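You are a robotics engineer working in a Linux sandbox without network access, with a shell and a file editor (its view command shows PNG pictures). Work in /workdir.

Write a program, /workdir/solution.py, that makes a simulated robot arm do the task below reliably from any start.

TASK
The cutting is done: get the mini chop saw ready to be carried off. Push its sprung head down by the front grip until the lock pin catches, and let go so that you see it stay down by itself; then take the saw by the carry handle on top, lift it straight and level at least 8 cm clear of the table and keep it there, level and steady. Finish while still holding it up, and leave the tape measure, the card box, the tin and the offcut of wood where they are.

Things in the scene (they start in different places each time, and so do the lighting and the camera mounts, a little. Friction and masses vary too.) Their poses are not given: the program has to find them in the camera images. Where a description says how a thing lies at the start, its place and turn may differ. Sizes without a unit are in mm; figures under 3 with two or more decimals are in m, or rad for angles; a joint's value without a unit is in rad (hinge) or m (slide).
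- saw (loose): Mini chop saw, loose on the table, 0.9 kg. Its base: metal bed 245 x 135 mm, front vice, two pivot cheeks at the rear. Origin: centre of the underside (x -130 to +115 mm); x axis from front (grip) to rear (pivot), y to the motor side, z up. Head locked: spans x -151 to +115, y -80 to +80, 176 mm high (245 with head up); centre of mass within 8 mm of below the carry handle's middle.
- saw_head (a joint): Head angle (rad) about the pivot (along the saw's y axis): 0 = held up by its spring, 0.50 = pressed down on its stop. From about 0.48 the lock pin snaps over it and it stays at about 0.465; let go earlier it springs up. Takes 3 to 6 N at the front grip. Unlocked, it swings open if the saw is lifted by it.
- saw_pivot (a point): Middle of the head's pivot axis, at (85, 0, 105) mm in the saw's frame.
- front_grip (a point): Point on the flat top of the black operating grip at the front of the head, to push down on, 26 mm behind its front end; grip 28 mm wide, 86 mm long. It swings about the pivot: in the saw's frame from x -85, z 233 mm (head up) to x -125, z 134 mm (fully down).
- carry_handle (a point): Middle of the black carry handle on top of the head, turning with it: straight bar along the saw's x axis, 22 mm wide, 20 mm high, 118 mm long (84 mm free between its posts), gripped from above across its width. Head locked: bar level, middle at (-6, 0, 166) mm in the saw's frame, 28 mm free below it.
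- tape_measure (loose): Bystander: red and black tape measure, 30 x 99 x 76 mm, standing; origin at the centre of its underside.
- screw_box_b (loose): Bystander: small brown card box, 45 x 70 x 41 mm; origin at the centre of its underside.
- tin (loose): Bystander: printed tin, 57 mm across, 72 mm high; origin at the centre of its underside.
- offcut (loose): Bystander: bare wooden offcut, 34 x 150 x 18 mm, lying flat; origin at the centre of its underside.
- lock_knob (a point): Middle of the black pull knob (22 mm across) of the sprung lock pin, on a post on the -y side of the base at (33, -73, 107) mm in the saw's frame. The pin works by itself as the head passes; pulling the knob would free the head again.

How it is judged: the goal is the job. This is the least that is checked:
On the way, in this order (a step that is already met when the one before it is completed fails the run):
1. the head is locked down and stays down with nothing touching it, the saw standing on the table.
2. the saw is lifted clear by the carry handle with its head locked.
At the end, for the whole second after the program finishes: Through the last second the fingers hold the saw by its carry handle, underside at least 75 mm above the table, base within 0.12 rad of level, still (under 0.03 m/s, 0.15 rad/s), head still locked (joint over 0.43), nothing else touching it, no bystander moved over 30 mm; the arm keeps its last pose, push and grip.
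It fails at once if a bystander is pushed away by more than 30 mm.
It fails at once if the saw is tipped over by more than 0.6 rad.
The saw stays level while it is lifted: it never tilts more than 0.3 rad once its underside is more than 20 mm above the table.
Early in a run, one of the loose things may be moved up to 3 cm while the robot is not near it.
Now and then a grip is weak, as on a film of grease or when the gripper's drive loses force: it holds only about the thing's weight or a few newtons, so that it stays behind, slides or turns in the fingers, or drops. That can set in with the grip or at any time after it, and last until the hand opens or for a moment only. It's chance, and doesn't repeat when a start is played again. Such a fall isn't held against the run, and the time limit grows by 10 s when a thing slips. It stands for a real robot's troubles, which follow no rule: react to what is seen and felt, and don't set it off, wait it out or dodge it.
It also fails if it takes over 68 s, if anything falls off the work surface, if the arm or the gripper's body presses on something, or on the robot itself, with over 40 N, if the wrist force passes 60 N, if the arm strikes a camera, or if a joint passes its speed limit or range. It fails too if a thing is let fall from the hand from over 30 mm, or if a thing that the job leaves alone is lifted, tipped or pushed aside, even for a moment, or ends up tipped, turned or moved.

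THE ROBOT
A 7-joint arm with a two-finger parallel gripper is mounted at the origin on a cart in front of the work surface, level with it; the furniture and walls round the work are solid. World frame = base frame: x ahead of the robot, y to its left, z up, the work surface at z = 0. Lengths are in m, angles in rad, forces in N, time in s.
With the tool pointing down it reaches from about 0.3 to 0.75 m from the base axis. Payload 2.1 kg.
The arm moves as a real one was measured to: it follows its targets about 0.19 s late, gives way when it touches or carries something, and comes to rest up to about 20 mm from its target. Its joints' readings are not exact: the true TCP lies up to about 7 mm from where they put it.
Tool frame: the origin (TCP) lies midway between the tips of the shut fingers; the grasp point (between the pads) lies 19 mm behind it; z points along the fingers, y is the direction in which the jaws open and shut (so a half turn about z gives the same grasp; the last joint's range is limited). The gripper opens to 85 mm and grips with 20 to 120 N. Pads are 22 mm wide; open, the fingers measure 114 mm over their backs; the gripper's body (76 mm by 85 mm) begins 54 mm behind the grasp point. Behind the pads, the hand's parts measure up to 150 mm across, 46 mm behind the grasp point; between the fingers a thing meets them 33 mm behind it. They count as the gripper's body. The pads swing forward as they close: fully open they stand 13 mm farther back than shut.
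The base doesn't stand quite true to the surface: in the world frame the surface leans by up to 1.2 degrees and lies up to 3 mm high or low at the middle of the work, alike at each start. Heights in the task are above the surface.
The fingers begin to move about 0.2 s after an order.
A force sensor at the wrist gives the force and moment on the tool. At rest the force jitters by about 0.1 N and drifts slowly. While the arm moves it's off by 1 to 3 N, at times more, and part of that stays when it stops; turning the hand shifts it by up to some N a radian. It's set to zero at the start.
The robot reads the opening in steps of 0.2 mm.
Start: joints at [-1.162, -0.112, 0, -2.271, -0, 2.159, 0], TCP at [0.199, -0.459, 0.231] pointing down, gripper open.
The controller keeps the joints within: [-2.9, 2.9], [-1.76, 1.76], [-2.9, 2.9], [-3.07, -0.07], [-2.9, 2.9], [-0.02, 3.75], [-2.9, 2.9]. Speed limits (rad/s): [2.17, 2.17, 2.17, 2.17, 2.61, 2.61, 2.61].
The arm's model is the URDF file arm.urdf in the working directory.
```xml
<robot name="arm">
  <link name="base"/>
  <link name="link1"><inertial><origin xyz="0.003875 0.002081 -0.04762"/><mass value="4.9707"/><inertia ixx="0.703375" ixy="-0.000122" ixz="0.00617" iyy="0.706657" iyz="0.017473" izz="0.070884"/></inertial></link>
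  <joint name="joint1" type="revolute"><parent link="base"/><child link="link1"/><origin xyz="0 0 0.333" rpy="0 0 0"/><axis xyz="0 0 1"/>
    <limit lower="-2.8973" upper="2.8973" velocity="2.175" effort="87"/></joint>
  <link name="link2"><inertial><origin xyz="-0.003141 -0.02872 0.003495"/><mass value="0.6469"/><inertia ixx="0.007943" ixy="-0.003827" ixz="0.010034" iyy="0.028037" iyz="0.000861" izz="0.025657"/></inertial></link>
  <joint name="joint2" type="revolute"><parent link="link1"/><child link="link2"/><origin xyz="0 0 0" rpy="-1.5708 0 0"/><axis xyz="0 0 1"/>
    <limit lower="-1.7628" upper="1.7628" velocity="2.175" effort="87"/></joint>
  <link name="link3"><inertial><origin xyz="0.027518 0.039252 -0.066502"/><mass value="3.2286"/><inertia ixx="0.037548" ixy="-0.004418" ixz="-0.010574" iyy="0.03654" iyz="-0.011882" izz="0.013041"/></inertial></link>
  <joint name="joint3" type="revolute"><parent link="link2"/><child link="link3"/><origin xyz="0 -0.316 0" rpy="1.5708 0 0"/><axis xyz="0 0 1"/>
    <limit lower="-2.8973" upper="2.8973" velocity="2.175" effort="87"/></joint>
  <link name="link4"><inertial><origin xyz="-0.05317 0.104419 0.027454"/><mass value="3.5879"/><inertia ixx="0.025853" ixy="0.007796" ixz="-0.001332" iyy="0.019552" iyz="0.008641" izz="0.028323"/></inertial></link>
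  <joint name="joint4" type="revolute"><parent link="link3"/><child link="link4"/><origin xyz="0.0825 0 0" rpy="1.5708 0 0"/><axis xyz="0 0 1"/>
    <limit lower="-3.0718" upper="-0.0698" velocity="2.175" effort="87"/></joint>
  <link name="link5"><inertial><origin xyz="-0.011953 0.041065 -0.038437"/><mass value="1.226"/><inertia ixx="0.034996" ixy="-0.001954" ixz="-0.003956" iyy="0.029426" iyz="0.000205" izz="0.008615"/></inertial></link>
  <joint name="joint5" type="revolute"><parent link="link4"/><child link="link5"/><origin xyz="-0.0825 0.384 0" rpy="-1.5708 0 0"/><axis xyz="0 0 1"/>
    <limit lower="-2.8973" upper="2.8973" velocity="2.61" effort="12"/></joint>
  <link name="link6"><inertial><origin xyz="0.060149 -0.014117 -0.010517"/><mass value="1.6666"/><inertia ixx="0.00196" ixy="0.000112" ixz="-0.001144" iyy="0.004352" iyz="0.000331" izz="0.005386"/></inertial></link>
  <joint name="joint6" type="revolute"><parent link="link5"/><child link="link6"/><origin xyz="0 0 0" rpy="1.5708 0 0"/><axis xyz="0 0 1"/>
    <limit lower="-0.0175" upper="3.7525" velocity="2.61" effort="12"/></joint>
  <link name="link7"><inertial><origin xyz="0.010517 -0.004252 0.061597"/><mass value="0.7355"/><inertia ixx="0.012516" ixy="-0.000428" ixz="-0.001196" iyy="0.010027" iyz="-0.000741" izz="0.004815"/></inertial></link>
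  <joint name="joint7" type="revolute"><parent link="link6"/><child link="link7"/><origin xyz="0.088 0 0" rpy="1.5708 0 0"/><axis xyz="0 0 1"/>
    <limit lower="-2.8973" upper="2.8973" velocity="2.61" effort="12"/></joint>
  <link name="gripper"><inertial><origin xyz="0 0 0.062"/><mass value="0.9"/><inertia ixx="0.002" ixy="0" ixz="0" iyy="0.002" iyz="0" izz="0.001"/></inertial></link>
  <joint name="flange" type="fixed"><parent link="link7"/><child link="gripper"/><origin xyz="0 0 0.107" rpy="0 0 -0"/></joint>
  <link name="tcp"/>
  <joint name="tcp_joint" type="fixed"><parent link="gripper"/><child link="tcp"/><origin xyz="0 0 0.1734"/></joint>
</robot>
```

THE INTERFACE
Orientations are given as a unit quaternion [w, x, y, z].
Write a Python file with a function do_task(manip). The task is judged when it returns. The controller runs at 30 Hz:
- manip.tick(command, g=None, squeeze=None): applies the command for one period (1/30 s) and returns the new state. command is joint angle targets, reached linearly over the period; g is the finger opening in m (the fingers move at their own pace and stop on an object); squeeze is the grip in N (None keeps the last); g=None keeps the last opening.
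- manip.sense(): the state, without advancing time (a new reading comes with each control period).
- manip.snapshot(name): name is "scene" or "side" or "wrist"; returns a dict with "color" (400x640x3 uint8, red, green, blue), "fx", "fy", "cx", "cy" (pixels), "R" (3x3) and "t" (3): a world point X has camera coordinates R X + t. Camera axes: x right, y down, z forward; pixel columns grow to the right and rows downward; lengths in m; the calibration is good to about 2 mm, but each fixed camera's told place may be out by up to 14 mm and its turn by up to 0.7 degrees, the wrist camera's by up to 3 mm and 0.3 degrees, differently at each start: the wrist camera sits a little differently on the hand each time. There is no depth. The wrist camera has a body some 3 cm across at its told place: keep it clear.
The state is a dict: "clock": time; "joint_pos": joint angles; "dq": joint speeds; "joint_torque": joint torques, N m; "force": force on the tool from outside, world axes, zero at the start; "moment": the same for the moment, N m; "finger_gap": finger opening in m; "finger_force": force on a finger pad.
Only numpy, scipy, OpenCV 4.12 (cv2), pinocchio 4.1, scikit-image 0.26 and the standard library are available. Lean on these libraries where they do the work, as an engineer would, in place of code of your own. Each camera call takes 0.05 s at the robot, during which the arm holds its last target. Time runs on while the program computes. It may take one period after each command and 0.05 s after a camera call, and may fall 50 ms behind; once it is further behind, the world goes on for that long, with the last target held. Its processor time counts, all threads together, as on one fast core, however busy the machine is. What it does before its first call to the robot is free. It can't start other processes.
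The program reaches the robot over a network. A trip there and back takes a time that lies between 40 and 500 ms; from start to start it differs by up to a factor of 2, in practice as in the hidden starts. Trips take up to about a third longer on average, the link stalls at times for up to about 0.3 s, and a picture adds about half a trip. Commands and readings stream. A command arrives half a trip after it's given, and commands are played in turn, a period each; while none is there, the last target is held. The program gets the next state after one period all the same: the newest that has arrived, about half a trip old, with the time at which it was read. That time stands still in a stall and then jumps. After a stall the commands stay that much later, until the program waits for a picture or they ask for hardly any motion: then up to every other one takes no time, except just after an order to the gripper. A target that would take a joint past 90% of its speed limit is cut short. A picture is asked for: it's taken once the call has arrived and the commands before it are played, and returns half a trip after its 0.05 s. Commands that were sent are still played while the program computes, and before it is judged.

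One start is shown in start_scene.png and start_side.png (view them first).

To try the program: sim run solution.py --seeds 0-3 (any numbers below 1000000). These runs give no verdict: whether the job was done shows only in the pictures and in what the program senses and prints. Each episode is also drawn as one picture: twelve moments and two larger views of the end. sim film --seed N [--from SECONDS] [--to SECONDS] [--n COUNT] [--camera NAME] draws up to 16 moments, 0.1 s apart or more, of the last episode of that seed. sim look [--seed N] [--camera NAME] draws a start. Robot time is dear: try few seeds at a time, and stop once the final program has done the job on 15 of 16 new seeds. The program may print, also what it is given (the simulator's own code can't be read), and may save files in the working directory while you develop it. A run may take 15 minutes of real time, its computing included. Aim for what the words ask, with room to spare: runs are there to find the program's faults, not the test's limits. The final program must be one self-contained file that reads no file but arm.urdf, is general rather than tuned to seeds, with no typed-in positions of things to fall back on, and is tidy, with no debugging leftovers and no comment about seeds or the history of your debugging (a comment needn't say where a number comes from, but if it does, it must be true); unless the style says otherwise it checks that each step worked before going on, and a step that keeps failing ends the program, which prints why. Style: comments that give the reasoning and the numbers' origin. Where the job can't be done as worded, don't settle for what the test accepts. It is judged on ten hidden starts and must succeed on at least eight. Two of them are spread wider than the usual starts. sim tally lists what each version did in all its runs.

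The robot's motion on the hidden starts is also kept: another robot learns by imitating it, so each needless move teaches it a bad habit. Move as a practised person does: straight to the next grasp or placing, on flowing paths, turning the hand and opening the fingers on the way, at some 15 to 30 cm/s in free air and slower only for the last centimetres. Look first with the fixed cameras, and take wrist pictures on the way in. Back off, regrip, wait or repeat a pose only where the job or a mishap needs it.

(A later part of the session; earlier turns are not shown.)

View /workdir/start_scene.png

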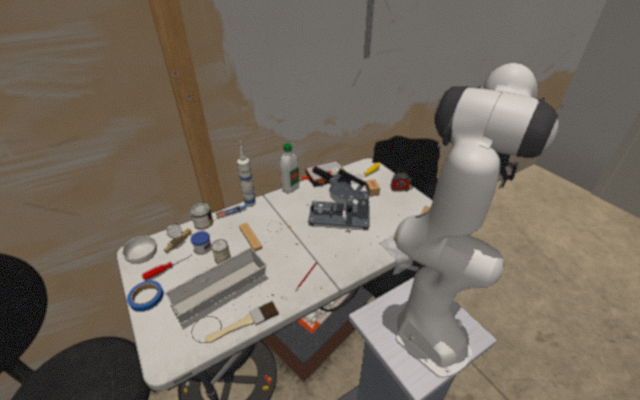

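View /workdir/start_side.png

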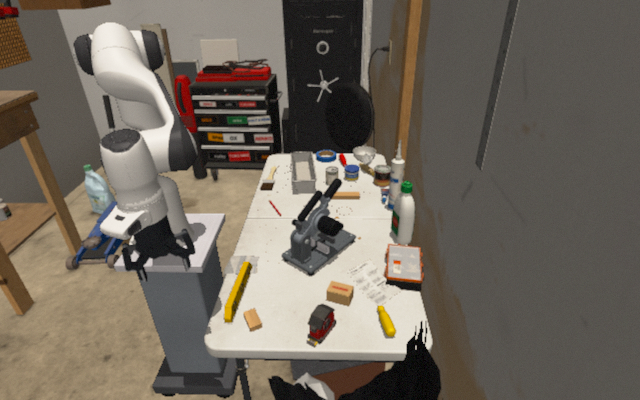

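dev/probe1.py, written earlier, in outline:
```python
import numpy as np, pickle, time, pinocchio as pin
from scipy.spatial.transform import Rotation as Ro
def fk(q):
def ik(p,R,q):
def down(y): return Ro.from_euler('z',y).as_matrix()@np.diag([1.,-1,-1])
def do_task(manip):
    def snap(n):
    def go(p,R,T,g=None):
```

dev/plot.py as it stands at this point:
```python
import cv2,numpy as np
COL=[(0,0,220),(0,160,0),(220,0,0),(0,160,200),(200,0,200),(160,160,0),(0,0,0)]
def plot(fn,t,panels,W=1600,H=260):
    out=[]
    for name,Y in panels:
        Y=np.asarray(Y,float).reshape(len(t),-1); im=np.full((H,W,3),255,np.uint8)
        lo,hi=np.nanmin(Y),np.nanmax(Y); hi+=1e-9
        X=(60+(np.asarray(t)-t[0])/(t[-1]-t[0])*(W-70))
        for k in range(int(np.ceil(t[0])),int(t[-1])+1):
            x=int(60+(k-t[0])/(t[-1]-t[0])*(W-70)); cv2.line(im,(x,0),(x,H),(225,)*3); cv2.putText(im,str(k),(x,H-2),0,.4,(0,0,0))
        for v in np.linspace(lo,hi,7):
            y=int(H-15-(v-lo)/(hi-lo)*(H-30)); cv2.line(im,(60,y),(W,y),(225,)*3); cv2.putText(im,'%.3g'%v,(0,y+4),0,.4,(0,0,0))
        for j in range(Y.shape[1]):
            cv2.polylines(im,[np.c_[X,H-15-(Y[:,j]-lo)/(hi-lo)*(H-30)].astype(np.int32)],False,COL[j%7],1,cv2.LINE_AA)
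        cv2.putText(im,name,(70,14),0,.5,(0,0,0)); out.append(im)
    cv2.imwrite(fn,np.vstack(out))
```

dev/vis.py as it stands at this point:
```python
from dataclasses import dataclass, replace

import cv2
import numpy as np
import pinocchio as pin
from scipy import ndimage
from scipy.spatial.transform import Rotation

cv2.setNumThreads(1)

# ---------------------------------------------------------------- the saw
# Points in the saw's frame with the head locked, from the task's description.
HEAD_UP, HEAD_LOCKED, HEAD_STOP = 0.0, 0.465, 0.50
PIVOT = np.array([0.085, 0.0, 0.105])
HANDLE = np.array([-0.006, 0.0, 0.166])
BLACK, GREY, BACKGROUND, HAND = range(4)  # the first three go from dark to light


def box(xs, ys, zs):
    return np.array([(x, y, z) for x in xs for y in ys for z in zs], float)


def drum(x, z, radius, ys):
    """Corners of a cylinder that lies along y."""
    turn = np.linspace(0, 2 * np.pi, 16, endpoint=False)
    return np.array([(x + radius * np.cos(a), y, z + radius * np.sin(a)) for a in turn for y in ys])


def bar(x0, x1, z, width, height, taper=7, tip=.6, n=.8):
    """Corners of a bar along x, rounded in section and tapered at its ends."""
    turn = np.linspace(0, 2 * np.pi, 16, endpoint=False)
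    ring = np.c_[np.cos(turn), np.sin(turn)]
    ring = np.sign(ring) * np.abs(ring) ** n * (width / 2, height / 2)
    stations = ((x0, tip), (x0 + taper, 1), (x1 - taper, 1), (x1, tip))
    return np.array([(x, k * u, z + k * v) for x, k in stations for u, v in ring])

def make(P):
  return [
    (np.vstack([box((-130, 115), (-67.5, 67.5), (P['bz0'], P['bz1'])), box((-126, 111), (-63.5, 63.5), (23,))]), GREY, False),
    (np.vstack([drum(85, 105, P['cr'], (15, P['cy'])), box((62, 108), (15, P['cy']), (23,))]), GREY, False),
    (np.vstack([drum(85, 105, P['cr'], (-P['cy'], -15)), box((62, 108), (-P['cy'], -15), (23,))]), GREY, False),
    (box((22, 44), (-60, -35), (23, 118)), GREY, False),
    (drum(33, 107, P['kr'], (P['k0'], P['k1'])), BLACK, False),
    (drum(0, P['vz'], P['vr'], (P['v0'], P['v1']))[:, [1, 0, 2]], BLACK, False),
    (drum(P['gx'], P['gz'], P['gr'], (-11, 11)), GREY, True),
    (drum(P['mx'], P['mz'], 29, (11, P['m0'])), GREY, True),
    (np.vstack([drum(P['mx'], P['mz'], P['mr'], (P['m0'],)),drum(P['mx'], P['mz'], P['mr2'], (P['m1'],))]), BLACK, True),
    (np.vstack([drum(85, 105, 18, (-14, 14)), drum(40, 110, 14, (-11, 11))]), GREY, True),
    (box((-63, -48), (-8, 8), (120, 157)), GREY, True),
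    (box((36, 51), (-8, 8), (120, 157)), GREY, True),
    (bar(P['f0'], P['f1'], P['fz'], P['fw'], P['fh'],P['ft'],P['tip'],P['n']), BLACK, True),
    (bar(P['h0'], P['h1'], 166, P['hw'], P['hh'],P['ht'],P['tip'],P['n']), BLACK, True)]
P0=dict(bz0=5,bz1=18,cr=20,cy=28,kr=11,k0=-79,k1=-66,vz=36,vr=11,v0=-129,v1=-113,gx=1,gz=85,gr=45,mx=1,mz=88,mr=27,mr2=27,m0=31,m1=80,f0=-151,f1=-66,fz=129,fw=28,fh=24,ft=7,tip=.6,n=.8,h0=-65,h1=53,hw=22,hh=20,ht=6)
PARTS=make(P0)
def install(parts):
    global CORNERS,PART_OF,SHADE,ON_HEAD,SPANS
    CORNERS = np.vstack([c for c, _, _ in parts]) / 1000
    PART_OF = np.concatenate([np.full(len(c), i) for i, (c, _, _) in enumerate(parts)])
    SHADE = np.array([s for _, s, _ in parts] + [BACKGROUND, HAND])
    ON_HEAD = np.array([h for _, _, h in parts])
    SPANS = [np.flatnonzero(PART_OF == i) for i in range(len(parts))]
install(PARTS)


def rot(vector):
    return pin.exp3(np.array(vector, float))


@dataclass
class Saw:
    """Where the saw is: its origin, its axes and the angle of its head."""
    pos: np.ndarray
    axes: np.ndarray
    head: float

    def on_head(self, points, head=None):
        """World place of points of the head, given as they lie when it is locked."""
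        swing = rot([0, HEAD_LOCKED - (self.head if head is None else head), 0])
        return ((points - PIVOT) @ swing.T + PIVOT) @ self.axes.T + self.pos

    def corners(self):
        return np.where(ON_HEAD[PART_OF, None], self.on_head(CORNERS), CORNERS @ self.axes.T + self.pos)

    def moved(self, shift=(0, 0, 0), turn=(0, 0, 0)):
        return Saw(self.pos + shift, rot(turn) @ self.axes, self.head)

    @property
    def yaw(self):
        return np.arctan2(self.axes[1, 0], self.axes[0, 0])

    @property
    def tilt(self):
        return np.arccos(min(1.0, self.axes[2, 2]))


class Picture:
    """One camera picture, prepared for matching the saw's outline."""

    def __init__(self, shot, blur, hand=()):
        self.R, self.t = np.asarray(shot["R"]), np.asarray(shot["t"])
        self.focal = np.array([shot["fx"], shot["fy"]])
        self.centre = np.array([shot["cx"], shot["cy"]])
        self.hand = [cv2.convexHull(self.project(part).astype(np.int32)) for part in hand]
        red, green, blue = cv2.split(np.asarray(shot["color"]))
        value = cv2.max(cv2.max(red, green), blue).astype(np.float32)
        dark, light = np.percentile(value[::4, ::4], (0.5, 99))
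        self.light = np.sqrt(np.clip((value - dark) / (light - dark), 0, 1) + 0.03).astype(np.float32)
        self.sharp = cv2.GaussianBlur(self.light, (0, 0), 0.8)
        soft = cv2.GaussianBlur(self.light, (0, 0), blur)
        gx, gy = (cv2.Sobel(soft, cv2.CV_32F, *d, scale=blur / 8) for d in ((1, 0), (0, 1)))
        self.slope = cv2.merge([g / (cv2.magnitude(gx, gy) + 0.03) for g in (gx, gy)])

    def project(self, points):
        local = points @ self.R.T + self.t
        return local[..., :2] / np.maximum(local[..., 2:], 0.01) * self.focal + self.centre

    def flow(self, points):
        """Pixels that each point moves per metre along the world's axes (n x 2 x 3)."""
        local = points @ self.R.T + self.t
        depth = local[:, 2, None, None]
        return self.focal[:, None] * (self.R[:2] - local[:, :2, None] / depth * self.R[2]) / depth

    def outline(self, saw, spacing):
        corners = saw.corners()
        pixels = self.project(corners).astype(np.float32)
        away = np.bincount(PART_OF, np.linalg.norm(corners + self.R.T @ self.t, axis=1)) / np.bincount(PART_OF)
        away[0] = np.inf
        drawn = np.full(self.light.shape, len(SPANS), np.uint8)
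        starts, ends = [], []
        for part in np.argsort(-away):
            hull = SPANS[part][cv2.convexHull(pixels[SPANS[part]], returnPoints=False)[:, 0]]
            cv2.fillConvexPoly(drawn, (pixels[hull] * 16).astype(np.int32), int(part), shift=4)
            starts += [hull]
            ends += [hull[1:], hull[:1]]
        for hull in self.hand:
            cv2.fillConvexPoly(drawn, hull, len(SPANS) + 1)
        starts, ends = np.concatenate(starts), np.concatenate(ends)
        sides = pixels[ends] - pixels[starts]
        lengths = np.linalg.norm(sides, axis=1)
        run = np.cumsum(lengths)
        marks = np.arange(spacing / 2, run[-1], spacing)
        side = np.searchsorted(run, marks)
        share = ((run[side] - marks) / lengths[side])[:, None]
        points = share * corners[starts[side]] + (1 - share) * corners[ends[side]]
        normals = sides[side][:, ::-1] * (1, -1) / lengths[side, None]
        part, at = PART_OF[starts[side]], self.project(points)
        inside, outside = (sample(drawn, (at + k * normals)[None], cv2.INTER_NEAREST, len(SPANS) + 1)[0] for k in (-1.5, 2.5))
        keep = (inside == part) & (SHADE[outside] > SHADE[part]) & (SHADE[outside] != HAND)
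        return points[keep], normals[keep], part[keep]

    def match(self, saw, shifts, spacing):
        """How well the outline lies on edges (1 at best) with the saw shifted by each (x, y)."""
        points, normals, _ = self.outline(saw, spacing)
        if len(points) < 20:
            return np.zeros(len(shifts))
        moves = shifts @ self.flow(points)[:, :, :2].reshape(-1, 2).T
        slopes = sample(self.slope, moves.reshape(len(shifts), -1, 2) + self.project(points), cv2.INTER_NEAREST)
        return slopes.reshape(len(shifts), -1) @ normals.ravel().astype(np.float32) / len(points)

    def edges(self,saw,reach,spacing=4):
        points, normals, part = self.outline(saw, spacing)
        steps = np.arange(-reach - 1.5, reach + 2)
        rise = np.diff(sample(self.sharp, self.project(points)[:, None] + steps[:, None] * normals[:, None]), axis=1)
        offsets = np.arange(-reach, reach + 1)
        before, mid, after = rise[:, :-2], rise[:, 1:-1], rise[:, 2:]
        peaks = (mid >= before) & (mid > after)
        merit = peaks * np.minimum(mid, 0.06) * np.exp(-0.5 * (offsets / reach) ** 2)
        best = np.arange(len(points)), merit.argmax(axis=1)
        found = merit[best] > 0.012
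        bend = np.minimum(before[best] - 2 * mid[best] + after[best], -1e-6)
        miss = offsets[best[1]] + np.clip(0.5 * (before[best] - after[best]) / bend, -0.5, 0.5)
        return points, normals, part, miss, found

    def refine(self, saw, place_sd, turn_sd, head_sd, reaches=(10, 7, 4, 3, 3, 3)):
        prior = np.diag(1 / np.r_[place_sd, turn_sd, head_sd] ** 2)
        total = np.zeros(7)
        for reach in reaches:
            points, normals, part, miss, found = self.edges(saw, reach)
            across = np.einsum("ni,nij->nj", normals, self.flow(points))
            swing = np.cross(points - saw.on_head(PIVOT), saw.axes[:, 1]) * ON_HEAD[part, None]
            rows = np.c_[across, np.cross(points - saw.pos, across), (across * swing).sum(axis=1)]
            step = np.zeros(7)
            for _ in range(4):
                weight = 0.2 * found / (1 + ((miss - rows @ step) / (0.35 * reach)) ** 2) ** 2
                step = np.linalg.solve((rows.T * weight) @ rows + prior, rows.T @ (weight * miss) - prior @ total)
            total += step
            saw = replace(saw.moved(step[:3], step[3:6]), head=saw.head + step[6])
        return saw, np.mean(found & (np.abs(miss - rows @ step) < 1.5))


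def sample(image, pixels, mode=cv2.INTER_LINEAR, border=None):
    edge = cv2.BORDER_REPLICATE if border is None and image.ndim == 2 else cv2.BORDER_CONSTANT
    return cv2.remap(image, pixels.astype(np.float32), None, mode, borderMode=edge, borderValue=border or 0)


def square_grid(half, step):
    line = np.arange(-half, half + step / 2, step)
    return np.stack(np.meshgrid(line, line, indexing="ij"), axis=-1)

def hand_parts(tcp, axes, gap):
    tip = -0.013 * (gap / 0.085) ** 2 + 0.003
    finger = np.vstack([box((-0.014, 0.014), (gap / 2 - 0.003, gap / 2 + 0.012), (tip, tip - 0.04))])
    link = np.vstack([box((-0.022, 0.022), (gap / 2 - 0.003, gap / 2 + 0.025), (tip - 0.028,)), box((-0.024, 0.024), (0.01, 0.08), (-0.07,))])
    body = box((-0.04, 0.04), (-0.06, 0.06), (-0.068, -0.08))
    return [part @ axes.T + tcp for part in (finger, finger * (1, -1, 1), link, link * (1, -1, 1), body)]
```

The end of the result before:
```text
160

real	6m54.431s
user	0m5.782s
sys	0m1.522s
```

```bash
cd /workdir; python3 - <<'E'
import re
s=open('dev/vis.py').read()
s=re.sub(r"P0=dict\(.*\)\n","P0=dict(bz0=7.5,bz1=18,cr=20,cy=26,kr=11,k0=-79,k1=-66,vz=36,vr=11,v0=-129,v1=-114,gx=0,gz=85,gr=43,mx=2,mz=89,mr=26.5,mr2=27,m0=25,m1=80,f0=-151,f1=-68,fz=123,fw=28,fh=25.5,ft=8,tip=.72,n=.77,h0=-64,h1=53,hw=22,hh=20,ht=6)\n",s)
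s=s[:s.index('def hand_parts')]+'''def hand_parts(tcp, axes, gap):
    tip, inner = -0.013 * (gap / 0.085) ** 2, gap / 2 - 0.002
    finger = box((-0.012, 0.012), (inner, inner + 0.012), (tip, tip - 0.045))
    link = np.vstack([box((-0.016, 0.016), (inner, inner + 0.022), (tip - 0.035,)), box((-0.02, 0.02), (0.015, 0.08), (-0.085,))])
    body = box((-0.022, 0.022), (-0.06, 0.06), (-0.084,))
    return [part @ axes.T + tcp for part in (finger, finger * (1, -1, 1), link, link * (1, -1, 1), body)]


def find_saw(pictures, heads=(HEAD_UP,)):
    cells = square_grid(0.45, 0.01) + (0.5, 0)
    radius = np.linalg.norm(cells, axis=-1)
    darkness = []
    for picture in pictures:
        soft = cv2.blur(picture.light, (13, 13))
        darkness.append([1 - sample(soft, picture.project(np.dstack([cells, np.full(radius.shape, z)]))) for z in (0.02, 0.06, 0.10, 0.14)])
    blob = np.min(darkness, axis=0).mean(axis=0) * ((radius > 0.3) & (radius < 0.75) & (cells[..., 0] > 0.25))
    peaks = np.argwhere((blob == ndimage.maximum_filter(blob, 13)) & (blob > 0))
    peaks = sorted(map(tuple, peaks), key=lambda cell: -blob[cell])[:4]
    grid = square_grid(0.08, 0.008)
    shifts = grid.reshape(-1, 2)
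    best = (-1, None)
    allr=[]
    for k,cell in enumerate(peaks):
        for yaw in np.arange(0, 2 * np.pi, np.pi / 18):
            saw = Saw(np.r_[cells[cell], 0], rot([0, 0, yaw]), HEAD_UP)
            maps = np.array([p.match(saw, shifts, 4).reshape(grid.shape[:2]) for p in pictures])
            near = ndimage.maximum_filter(maps, (1, 5, 5)).mean(axis=0)
            at = np.unravel_index((near + 0.1 * maps.mean(axis=0)).argmax(), near.shape)
            allr.append((near[at],yaw,k))
            if near[at] > best[0]:
                best = near[at], saw.moved(np.r_[grid[at], 0]),k
        if best[0] > 0.5:
            break
    alt=max(a for a,y,k in allr if k!=best[2] or np.cos(y-best[1].yaw)<.8)
    return best+(alt,)
'''
open('dev/vis.py','w').write(s)
E
cat > dev/reg.py <<'E'
import cv2,pickle,numpy as np,glob
ref=pickle.load(open(glob.glob('data/p0_*')[0],'rb'))
sift=cv2.SIFT_create(contrastThreshold=.015);cl=cv2.createCLAHE(2,(4,4))
def feat(im,m=None):
    g=cv2.resize(cl.apply(cv2.cvtColor(im,cv2.COLOR_RGB2GRAY)),None,fx=2,fy=2,interpolation=cv2.INTER_CUBIC);k,d=sift.detectAndCompute(g,None);return (np.array([p.pt for p in k])+.5)/2-.5,d
out={}
for c in('scene','side'):
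    r=ref[c];u,d=feat(r['color']);K=np.array([[r['fx'],0,r['cx']],[0,r['fy'],r['cy']],[0,0,1]])
    ray=np.c_[u,np.ones(len(u))]@np.linalg.inv(K).T@r['R'];o=-r['R'].T@r['t'];X=o+ray*((.012-o[2])/ray[:,2:])
    ok=(X[:,0]>.27)&(X[:,0]<.85)&(X[:,1]>-.56)&(X[:,1]<.75)&(ray[:,2]<0);X,d=X[ok],d[ok]
    for s in range(100,180):
        im=cv2.imread(f'data/look/{s}_{c}.png')[...,::-1].copy();u2,d2=feat(im)
        m=[a for a,b in cv2.BFMatcher().knnMatch(d,d2,2) if a.distance<.85*b.distance]
        ok,rv,tv,inl=cv2.solvePnPRansac(X[[a.queryIdx for a in m]],u2[[a.trainIdx for a in m]],K,None,cv2.Rodrigues(r['R'])[0],r['t'].reshape(3,1).copy(),True,500,2.5)
        R=cv2.Rodrigues(rv)[0];out.setdefault(s,{})[c]=dict(r,color=im,R=R,t=tv.ravel())
        e=np.linalg.norm(-R.T@tv.ravel()-o)
        if e>.12 or len(inl)<15: print(s,c,len(inl),e)
pickle.dump(out,open('data/look.pkl','wb'))
E
python3 dev/reg.py
cat > dev/tcoarse.py <<'E'
import sys;sys.path.insert(0,'dev')
from vis import *
import pickle,time
L=pickle.load(open('data/look.pkl','rb'));ims=[];rng=np.random.default_rng(0)
for s,d in L.items():
    for c in d.values():
        o=-c['R'].T@c['t']+rng.uniform(-1,1,3)*.009;c['R']=rot(rng.uniform(-1,1,3)*.008)@c['R'];c['t']=-c['R']@o
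    t=time.process_time();P=[Picture(d[c],2) for c in('scene','side')];sc,saw,k,alt=find_saw(P);t=time.process_time()-t
    print(s,'%.2f alt %.2f'%(sc,alt),k,saw.pos.round(3),round(saw.yaw,2),'%.2fs'%t)
    im=d['side']['color'][140:320,240:420,::-1].copy()
    for u in P[1].project(P[1].outline(saw,3)[0]): cv2.circle(im,tuple((u-[240,140]).round().astype(int)),0,(0,0,255),-1)
    cv2.putText(im,str(s),(0,12),0,.45,(255,0,0));ims.append(im)
cv2.imwrite('dev/m.png',np.vstack([np.hstack(ims[i:i+10]) for i in range(0,80,10)]))
E
OMP_NUM_THREADS=1 python3 dev/tcoarse.py
```

View /workdir/dev/m.png

```text
Traceback (most recent call last):
  File "/workdir/dev/reg.py", line 17, in <module>
    if e>.12 or len(inl)<15: print(s,c,len(inl),e)
                ~~~^^^^^
TypeError: object of type 'NoneType' has no len()
Traceback (most recent call last):
  File "/workdir/dev/tcoarse.py", line 4, in <module>
    L=pickle.load(open('data/look.pkl','rb'));ims=[];rng=np.random.default_rng(0)
                  ~~~~^^^^^^^^^^^^^^^^^^^^^^
FileNotFoundError: [Errno 2] No such file or directory: 'data/look.pkl'
```

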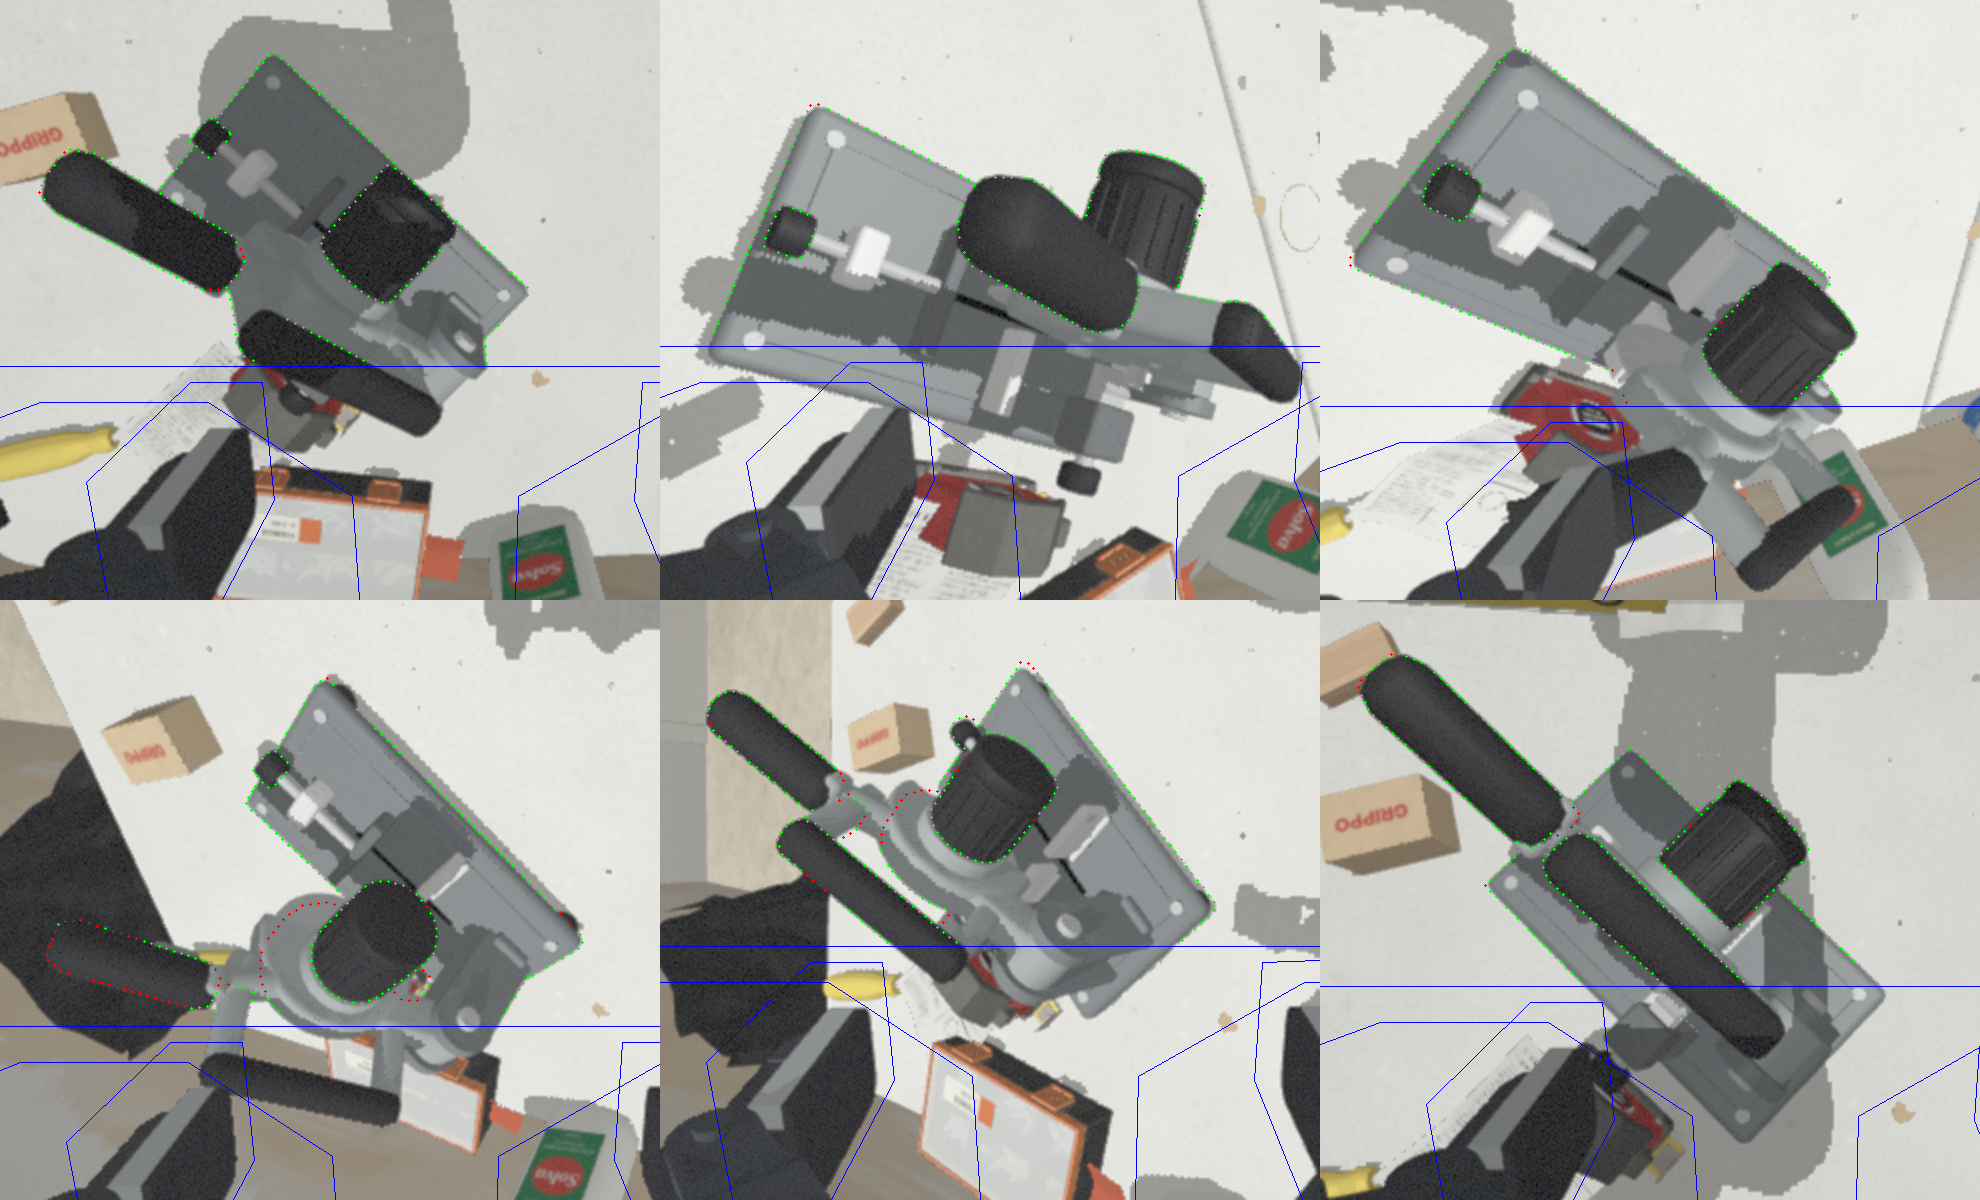

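```bash
cd /workdir; python3 - <<'E'
import cv2,pickle,glob,numpy as np
ref=pickle.load(open(glob.glob('data/p0_*')[0],'rb'))
cv2.imwrite('dev/m.png',np.vstack([np.hstack([ref[c]['color'][...,::-1]]+[cv2.imread(f'data/look/{s}_{c}.png') for s in (100,101)]) for c in('scene','side')]))
E
```

View /workdir/dev/m.png

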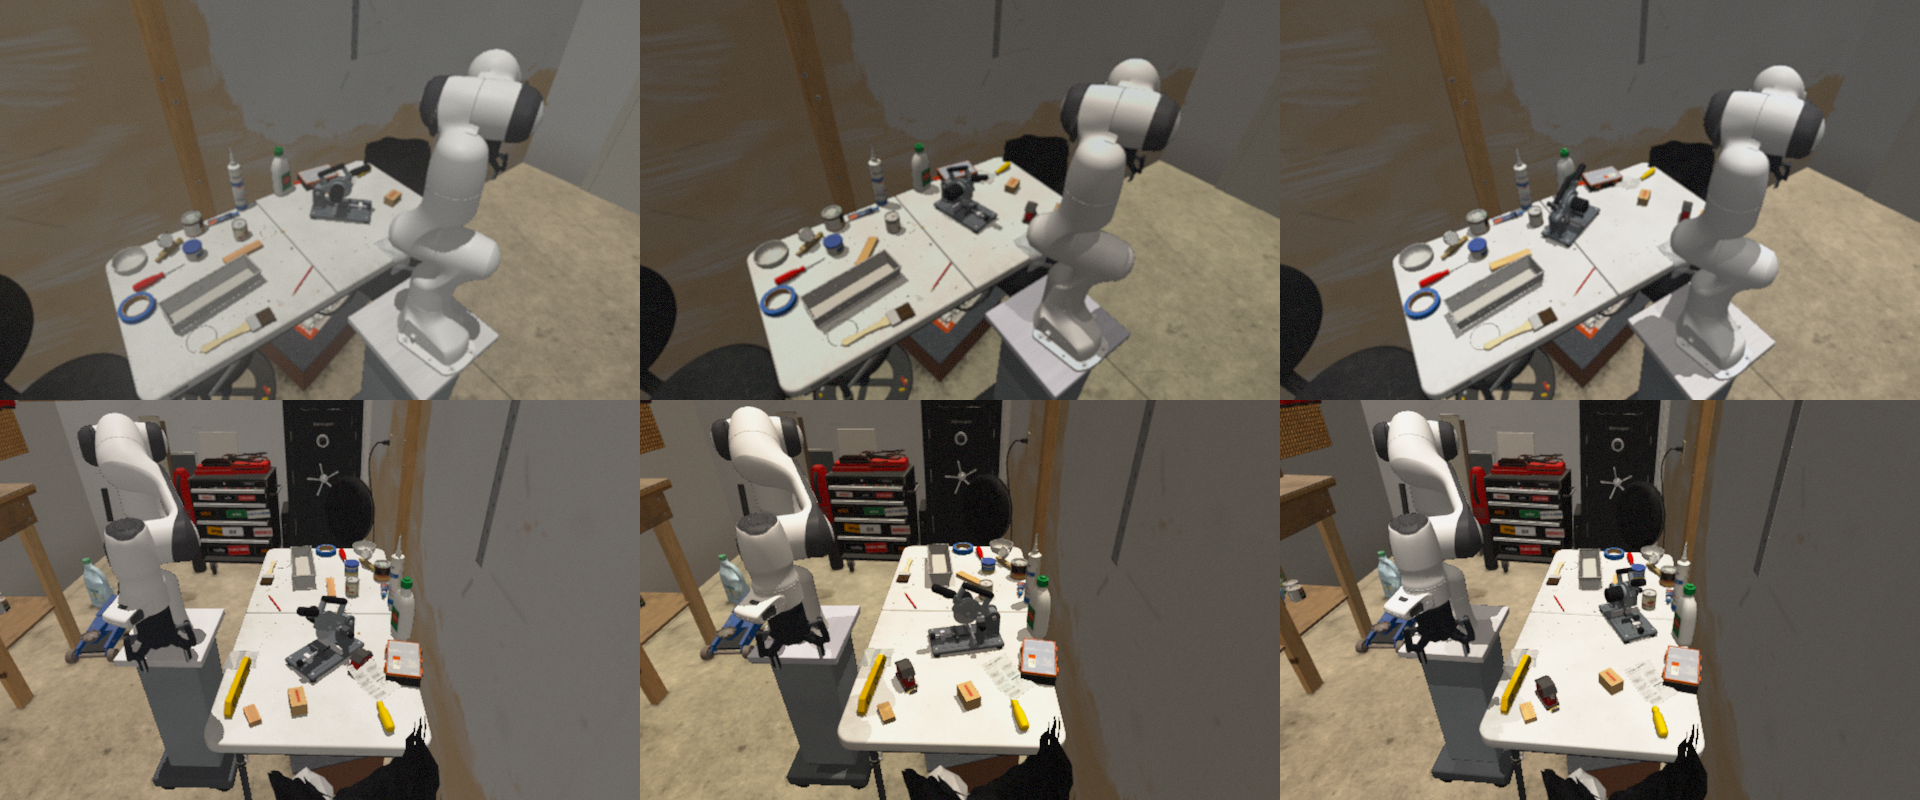

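```bash
cd /workdir; python3 - <<'E'
s=open('dev/reg.py').read()
a=s.index("        ok,rv,tv,inl");b=s.index("        R=cv2.Rod")
s=s[:a]+'''        m=[a for a in m if np.linalg.norm(u[a.queryIdx]-u2[a.trainIdx])<35]
        A,B=X[[a.queryIdx for a in m]],u2[[a.trainIdx for a in m]]
        H,inl=cv2.findHomography(A[:,:2],B,cv2.RANSAC,2.5);inl=np.flatnonzero(inl)
        rv,tv=cv2.solvePnPRefineLM(A[inl].copy(),B[inl].copy(),K,None,cv2.Rodrigues(r['R'])[0],r['t'].reshape(3,1).copy())
'''+s[b:]
s=s.replace("X,d=X[ok],d[ok]","X,d,u=X[ok],d[ok],u[ok]")
open('dev/reg.py','w').write(s)
E
python3 dev/reg.py && OMP_NUM_THREADS=1 python3 dev/tcoarse.py
```

View /workdir/dev/m.png

```text
117 scene 12 0.04089850580545572
154 scene 14 0.04878484634310729
168 scene 12 0.03171026636582718
100 0.74 alt 0.32 0 [ 0.574 -0.068  0.   ] 0.17 0.11s
101 0.71 alt 0.33 0 [0.62  0.094 0.   ] 2.09 0.10s
102 0.65 alt 0.34 0 [0.604 0.028 0.   ] 1.57 0.10s
103 0.65 alt 0.33 0 [ 0.538 -0.154  0.   ] -2.44 0.10s
104 0.66 alt 0.37 0 [ 0.606 -0.038  0.   ] -0.7 0.10s
105 0.68 alt 0.39 0 [0.55  0.144 0.   ] -0.87 0.10s
106 0.57 alt 0.27 0 [ 0.498 -0.04   0.   ] -0.52 0.10s
107 0.71 alt 0.32 0 [ 0.528 -0.01   0.   ] -2.09 0.08s
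108 0.66 alt 0.37 0 [0.552 0.106 0.   ] -0.87 0.09s
109 0.69 alt 0.36 0 [0.452 0.042 0.   ] 2.27 0.11s
110 0.69 alt 0.35 0 [0.63  0.018 0.   ] 1.75 0.10s
111 0.70 alt 0.35 0 [ 0.518 -0.062  0.   ] 1.92 0.11s
112 0.72 alt 0.37 0 [0.534 0.096 0.   ] 0.7 0.10s
113 0.65 alt 0.30 0 [ 0.57  -0.034  0.   ] 0.17 0.10s
114 0.70 alt 0.31 0 [ 0.518 -0.072  0.   ] -2.97 0.10s
115 0.64 alt 0.32 0 [0.618 0.028 0.   ] -2.27 0.08s
116 0.68 alt 0.32 0 [0.534 0.026 0.   ] -2.79 0.10s
117 0.68 alt 0.34 0 [ 0.536 -0.008  0.   ] -2.09 0.09s
118 0.64 alt 0.30 0 [0.608 0.098 0.   ] -0.35 0.10s
119 0.71 alt 0.38 0 [0.532 0.016 0.   ] 2.44 0.09s
120 0.67 alt 0.37 0 [ 0.492 -0.186  0.   ] -0.7 0.10s
121 0.69 alt 0.39 0 [0.624 0.026 0.   ] 1.05 0.09s
122 0.72 alt 0.34 0 [ 0.48  -0.002  0.   ] 2.09 0.10s
123 0.68 alt 0.43 0 [ 0.48 -0.09  0.  ] 1.05 0.10s
124 0.70 alt 0.34 0 [0.514 0.008 0.   ] 0.7 0.10s
125 0.66 alt 0.40 0 [0.53  0.142 0.   ] 1.75 0.10s
126 0.65 alt 0.37 0 [0.528 0.084 0.   ] 2.79 0.10s
127 0.66 alt 0.32 0 [0.604 0.01  0.   ] -1.22 0.10s
128 0.68 alt 0.40 0 [ 0.544 -0.014  0.   ] 2.44 0.10s
129 0.63 alt 0.32 0 [ 0.568 -0.14   0.   ] -0.35 0.10s
130 0.68 alt 0.34 0 [ 0.464 -0.064  0.   ] -1.05 0.10s
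131 0.71 alt 0.37 0 [0.544 0.102 0.   ] 0.52 0.10s
132 0.67 alt 0.35 0 [0.532 0.068 0.   ] -1.05 0.10s
133 0.65 alt 0.34 0 [ 0.532 -0.072  0.   ] -2.27 0.10s
134 0.73 alt 0.38 0 [0.62  0.024 0.   ] 2.27 0.08s
135 0.71 alt 0.36 0 [ 0.53  -0.076  0.   ] 2.44 0.08s
136 0.71 alt 0.37 0 [ 0.476 -0.022  0.   ] -1.4 0.10s
137 0.69 alt 0.37 0 [ 0.47  -0.146  0.   ] 2.79 0.10s
138 0.65 alt 0.41 0 [ 0.518 -0.01   0.   ] -0.87 0.09s
139 0.67 alt 0.35 0 [0.518 0.08  0.   ] 2.79 0.10s
140 0.67 alt 0.34 0 [ 0.64  -0.034  0.   ] -1.75 0.10s
141 0.65 alt 0.36 0 [0.622 0.028 0.   ] 2.27 0.11s
142 0.66 alt 0.35 0 [0.578 0.026 0.   ] 2.79 0.10s
143 0.73 alt 0.33 0 [0.532 0.054 0.   ] 2.27 0.13s
144 0.71 alt 0.35 0 [ 0.534 -0.124  0.   ] 2.79 0.12s
145 0.67 alt 0.33 0 [0.57  0.038 0.   ] 2.09 0.13s
146 0.64 alt 0.35 0 [ 0.558 -0.116  0.   ] -0.52 0.10s
147 0.68 alt 0.32 0 [0.54  0.008 0.   ] -1.75 0.09s
148 0.69 alt 0.37 0 [ 0.52  -0.042  0.   ] 2.09 0.09s
149 0.66 alt 0.36 0 [ 0.552 -0.084  0.   ] 1.05 0.09s
150 0.64 alt 0.35 0 [0.488 0.07  0.   ] -2.27 0.09s
151 0.63 alt 0.28 0 [ 0.51  -0.002  0.   ] -2.27 0.10s
152 0.67 alt 0.32 0 [ 0.54  -0.076  0.   ] -2.79 0.09s
153 0.74 alt 0.44 0 [ 0.58 -0.01  0.  ] 0.87 0.09s
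154 0.67 alt 0.27 0 [ 0.588 -0.048  0.   ] 0.52 0.10s
155 0.66 alt 0.36 0 [0.546 0.042 0.   ] -0.87 0.09s
156 0.71 alt 0.40 0 [ 0.59  -0.048  0.   ] 1.57 0.10s
157 0.68 alt 0.30 0 [0.5   0.016 0.   ] 1.4 0.09s
158 0.70 alt 0.38 0 [0.526 0.142 0.   ] -2.27 0.09s
159 0.65 alt 0.28 0 [ 0.548 -0.042  0.   ] 0.35 0.09s
160 0.69 alt 0.38 0 [ 0.48 -0.03  0.  ] 1.22 0.09s
161 0.69 alt 0.34 0 [0.512 0.132 0.   ] 0.7 0.10s
162 0.69 alt 0.37 0 [ 0.464 -0.082  0.   ] -1.22 0.10s
163 0.63 alt 0.32 0 [ 0.584 -0.122  0.   ] 1.22 0.10s
164 0.67 alt 0.35 0 [0.636 0.066 0.   ] 2.09 0.10s
165 0.69 alt 0.39 0 [ 0.568 -0.114  0.   ] -0.7 0.10s
166 0.62 alt 0.39 0 [ 0.552 -0.148  0.   ] 1.75 0.10s
167 0.61 alt 0.35 0 [ 0.592 -0.01   0.   ] 1.22 0.10s
168 0.68 alt 0.37 0 [0.5   0.044 0.   ] 2.79 0.10s
169 0.69 alt 0.35 0 [0.552 0.102 0.   ] -1.4 0.10s
170 0.66 alt 0.34 0 [0.534 0.072 0.   ] 0.0 0.10s
171 0.71 alt 0.36 0 [0.516 0.116 0.   ] 0.87 0.10s
172 0.66 alt 0.34 0 [ 0.538 -0.002  0.   ] -0.35 0.10s
173 0.71 alt 0.34 0 [ 0.494 -0.096  0.   ] 0.7 0.11s
174 0.68 alt 0.34 0 [0.56  0.034 0.   ] 2.44 0.11s
175 0.71 alt 0.33 0 [0.544 0.012 0.   ] -1.92 0.11s
176 0.68 alt 0.42 0 [ 0.54 -0.03  0.  ] 1.75 0.09s
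177 0.64 alt 0.31 0 [0.572 0.022 0.   ] 0.0 0.09s
178 0.74 alt 0.36 0 [ 0.478 -0.064  0.   ] 2.27 0.11s
179 0.62 alt 0.33 0 [0.562 0.088 0.   ] -2.97 0.11s
```

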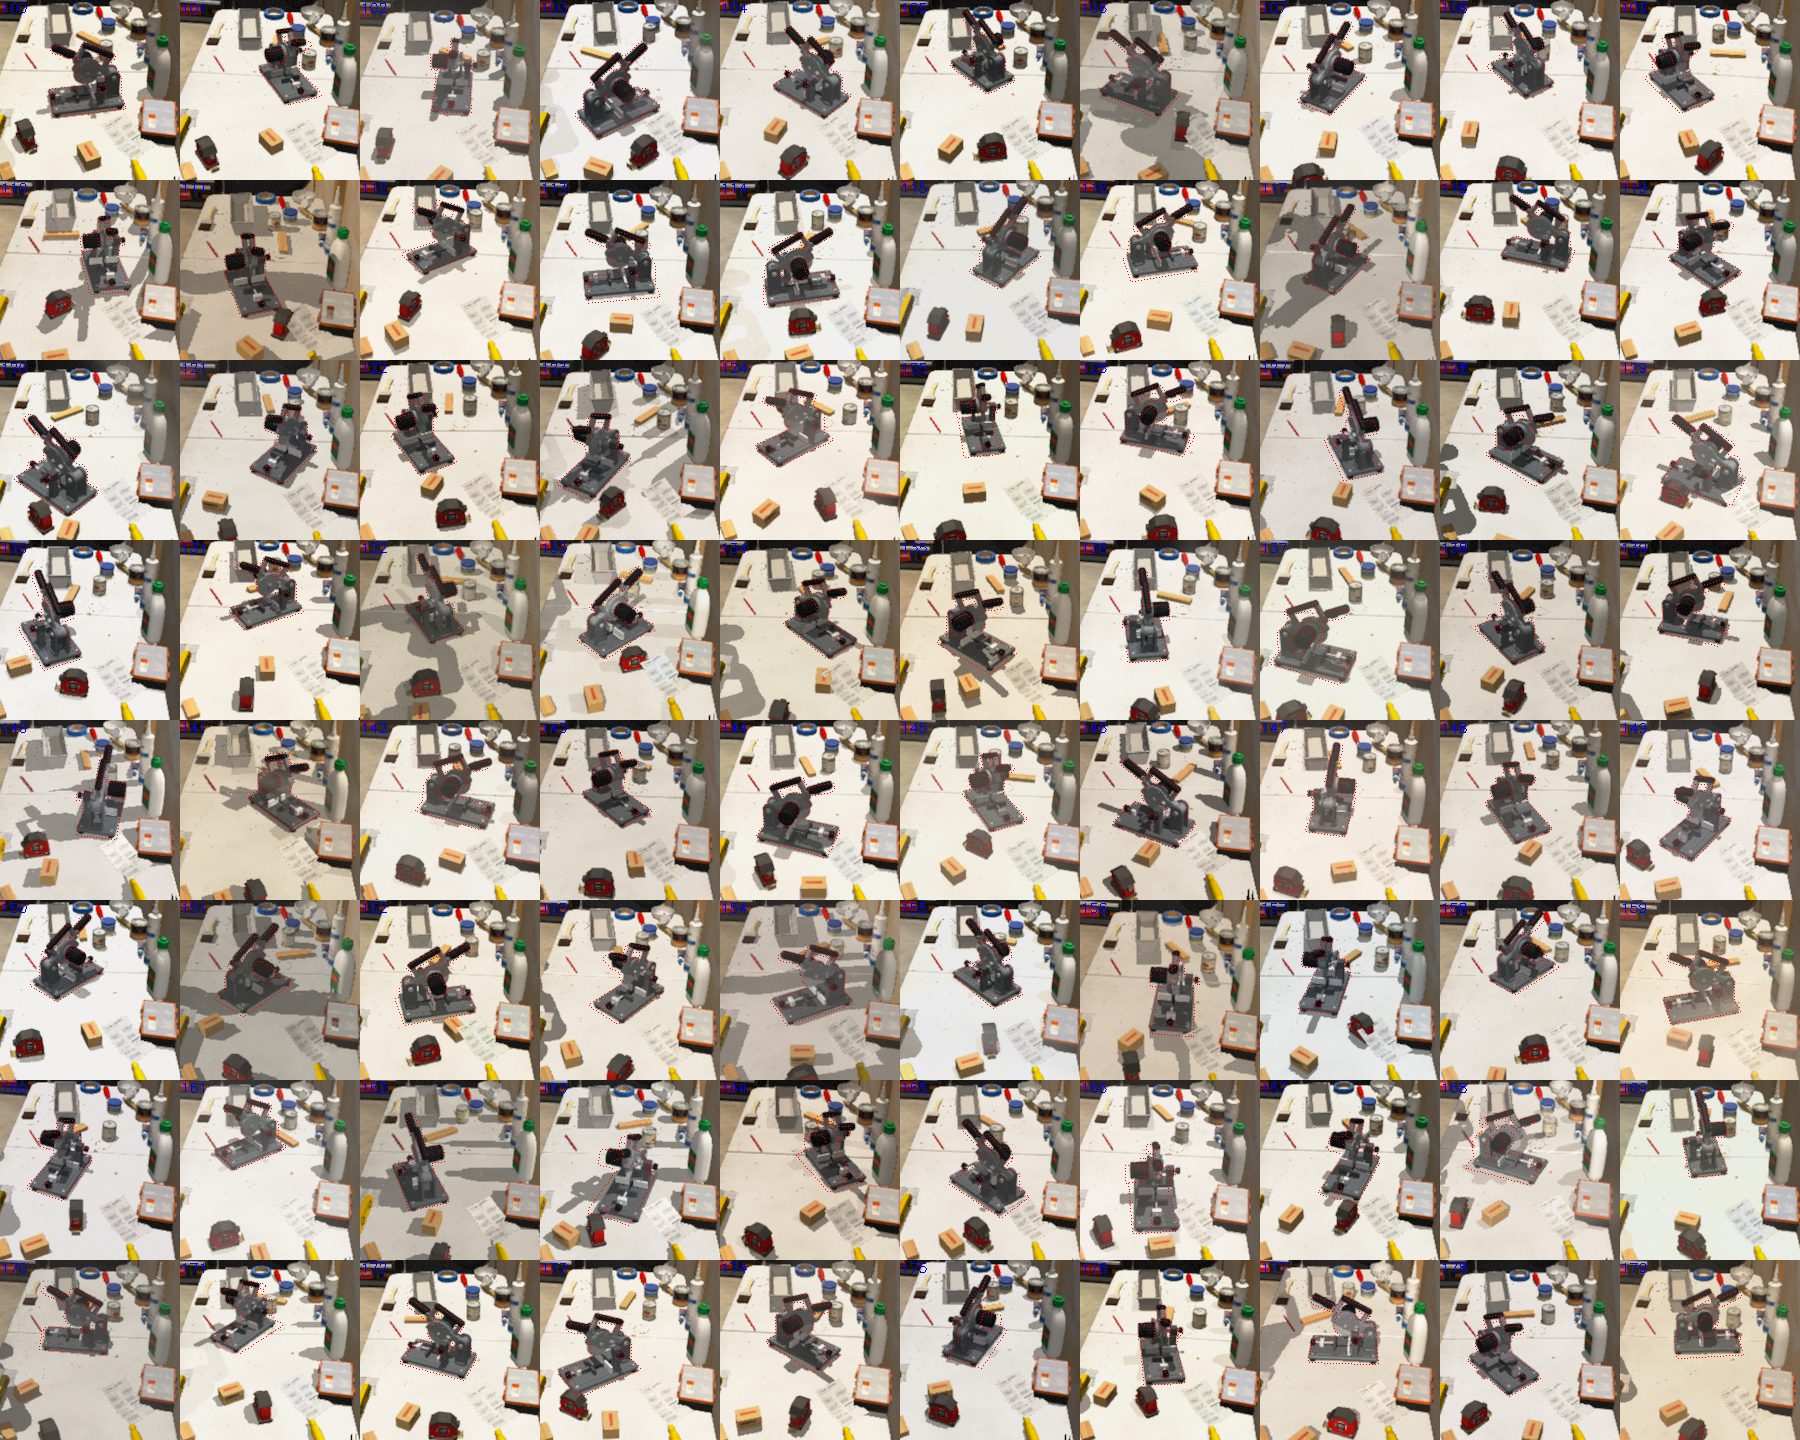

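```bash
cd /workdir; cat > dev/ident.py <<'E'
import sys;sys.path.insert(0,'dev')
import pickle,numpy as np,pinocchio as pin
from probe1 import *
from plot import plot
np.set_printoptions(precision=3,suppress=True,linewidth=150)
pics,log=pickle.load(open('data/p1.pkl','rb'));log=log[:-130]
C=np.array([c for c,s in log]);Q=np.array([s['joint_pos'] for c,s in log]);DQ=np.array([s['dq'] for c,s in log]);T=np.array([s['clock'] for c,s in log])
print(np.unique(np.diff(T).round(3),return_counts=True))
Kq=np.diag([40,30,50,25,35,25,10.]);Kx=np.diag([750,750,750,15,15,15.])
Kqd=np.diag([4,6,5,5,3,2,1.]);Kxd=np.diag([37,37,37,2,2,2.])
for fr in ('gripper','tcp'):
  print(fr)
  for i in range(1,len(C)-1):
    if np.all(C[i]==C[i-5]) and np.any(C[i+1]!=C[i]):
        J=pin.computeFrameJacobian(M,D,Q[i],M.getFrameId(fr),pin.LOCAL_WORLD_ALIGNED)
        print(np.sign(C[i]-C[i-40]).astype(int),C[i]-Q[i],(Kq+J.T@Kx@J)@(C[i]-Q[i]))
# lag model: q(t) = c(t-d) - tau*dq - b*sign(dq)
for j in (0,1,3,4,5,6):
  best=[]
  for d in range(0,12):
    i=np.arange(12,len(C));i=i[np.abs(DQ[i,j])>.03];A=np.c_[DQ[i,j],np.sign(DQ[i,j]),np.ones(len(i))];y=C[i-d,j]-Q[i,j]
    x=np.linalg.lstsq(A,y,rcond=None)[0];best.append(((A@x-y).std(),d,x))
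  print(j,min(best,key=lambda b:b[0]))
E
python3 dev/ident.py
```

```text
(array([0.   , 0.008, 0.017, 0.025, 0.033, 0.042, 0.05 , 0.058, 0.083, 0.117, 0.308, 0.317, 0.325, 0.342]), array([  3,   6,  30, 132, 212, 123,  35,   4,   1,   1,   2,   2,   2,   1]))
gripper
[ 1 -1  0  1 -1 -1 -1] [ 0.001 -0.002 -0.001  0.019 -0.    -0.035 -0.015] [ 0.371 -2.823  0.282  2.731 -0.038 -0.745 -0.379]
[ 1  1  0  1 -1 -1 -1] [ 0.     0.015 -0.004  0.036 -0.    -0.039 -0.018] [-0.605 -1.29  -0.811  3.059 -0.173 -0.591 -0.394]
[-1 -1  0 -1 -1  1  1] [-0.005 -0.019  0.003 -0.019 -0.     0.023  0.019] [-1.034 -2.417 -0.66   0.376  0.037  0.775  0.521]
[-1  1  0  1  1 -1 -1] [-0.007  0.014  0.005  0.033  0.014 -0.037 -0.004] [ 0.385 -1.714  1.105  2.608  1.106 -0.953 -0.252]
[ 1 -1  0 -1  1  1 -1] [-0.003 -0.021  0.005 -0.018  0.021  0.022 -0.017] [-0.209 -2.136  0.138  0.167  0.873  0.737 -0.331]
[ 1  1  0  1 -1 -1  1] [ 0.003  0.013 -0.001  0.034 -0.018 -0.037  0.023] [-0.169 -1.493 -0.281  3.32  -0.766 -0.463  0.452]
[ 1 -1  0 -1 -1  1  1] [ 0.004 -0.021 -0.003 -0.015 -0.018  0.018  0.021] [ 0.606 -1.859  0.365  0.149 -0.68   0.79   0.399]
[ 1  1  0  1  1 -1 -1] [ 0.004  0.011 -0.003  0.036  0.014 -0.039 -0.026] [ 0.832 -2.378  0.416  2.796  0.563 -0.977 -0.51 ]
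tcp
[ 1 -1  0  1 -1 -1 -1] [ 0.001 -0.002 -0.001  0.019 -0.    -0.035 -0.015] [ 0.383 -2.631  0.286  1.973 -0.002 -1.481 -0.379]
[ 1  1  0  1 -1 -1 -1] [ 0.     0.015 -0.004  0.036 -0.    -0.039 -0.018] [-0.591 -1.752 -0.778  2.802 -0.421 -0.83  -0.394]
[-1 -1  0 -1 -1  1  1] [-0.005 -0.019  0.003 -0.019 -0.     0.023  0.019] [-1.037 -1.95  -0.653  0.824 -0.114  1.094  0.521]
[-1  1  0  1  1 -1 -1] [-0.007  0.014  0.005  0.033  0.014 -0.037 -0.004] [ 1.438 -2.804  2.436  2.738  2.23  -1.691 -0.252]
[ 1 -1  0 -1  1  1 -1] [-0.003 -0.021  0.005 -0.018  0.021  0.022 -0.017] [-0.177 -2.311  0.065  1.548  1.312  1.077 -0.331]
[ 1  1  0  1 -1 -1  1] [ 0.003  0.013 -0.001  0.034 -0.018 -0.037  0.023] [-1.301 -1.913 -1.408  3.085 -1.255 -0.559  0.452]
[ 1 -1  0 -1 -1  1  1] [ 0.004 -0.021 -0.003 -0.015 -0.018  0.018  0.021] [ 0.718 -2.137  0.517  1.613 -0.884  1.287  0.399]
[ 1  1  0  1  1 -1 -1] [ 0.004  0.011 -0.003  0.036  0.014 -0.039 -0.026] [ 1.538 -2.084  0.951  1.933  0.833 -1.827 -0.51 ]
0 (np.float64(0.005325265382736282), 10, array([ 0.01 ,  0.007, -0.001]))
1 (np.float64(0.010380844535306327), 11, array([ 0.063,  0.012, -0.007]))
3 (np.float64(0.01455990824086816), 9, array([0.126, 0.018, 0.002]))
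4 (np.float64(0.008150602334566293), 7, array([ 0.118,  0.018, -0.002]))
5 (np.float64(0.007877110896188769), 7, array([ 0.135,  0.029, -0.006]))
6 (np.float64(0.014615192500354373), 8, array([0.084, 0.022, 0.006]))
```

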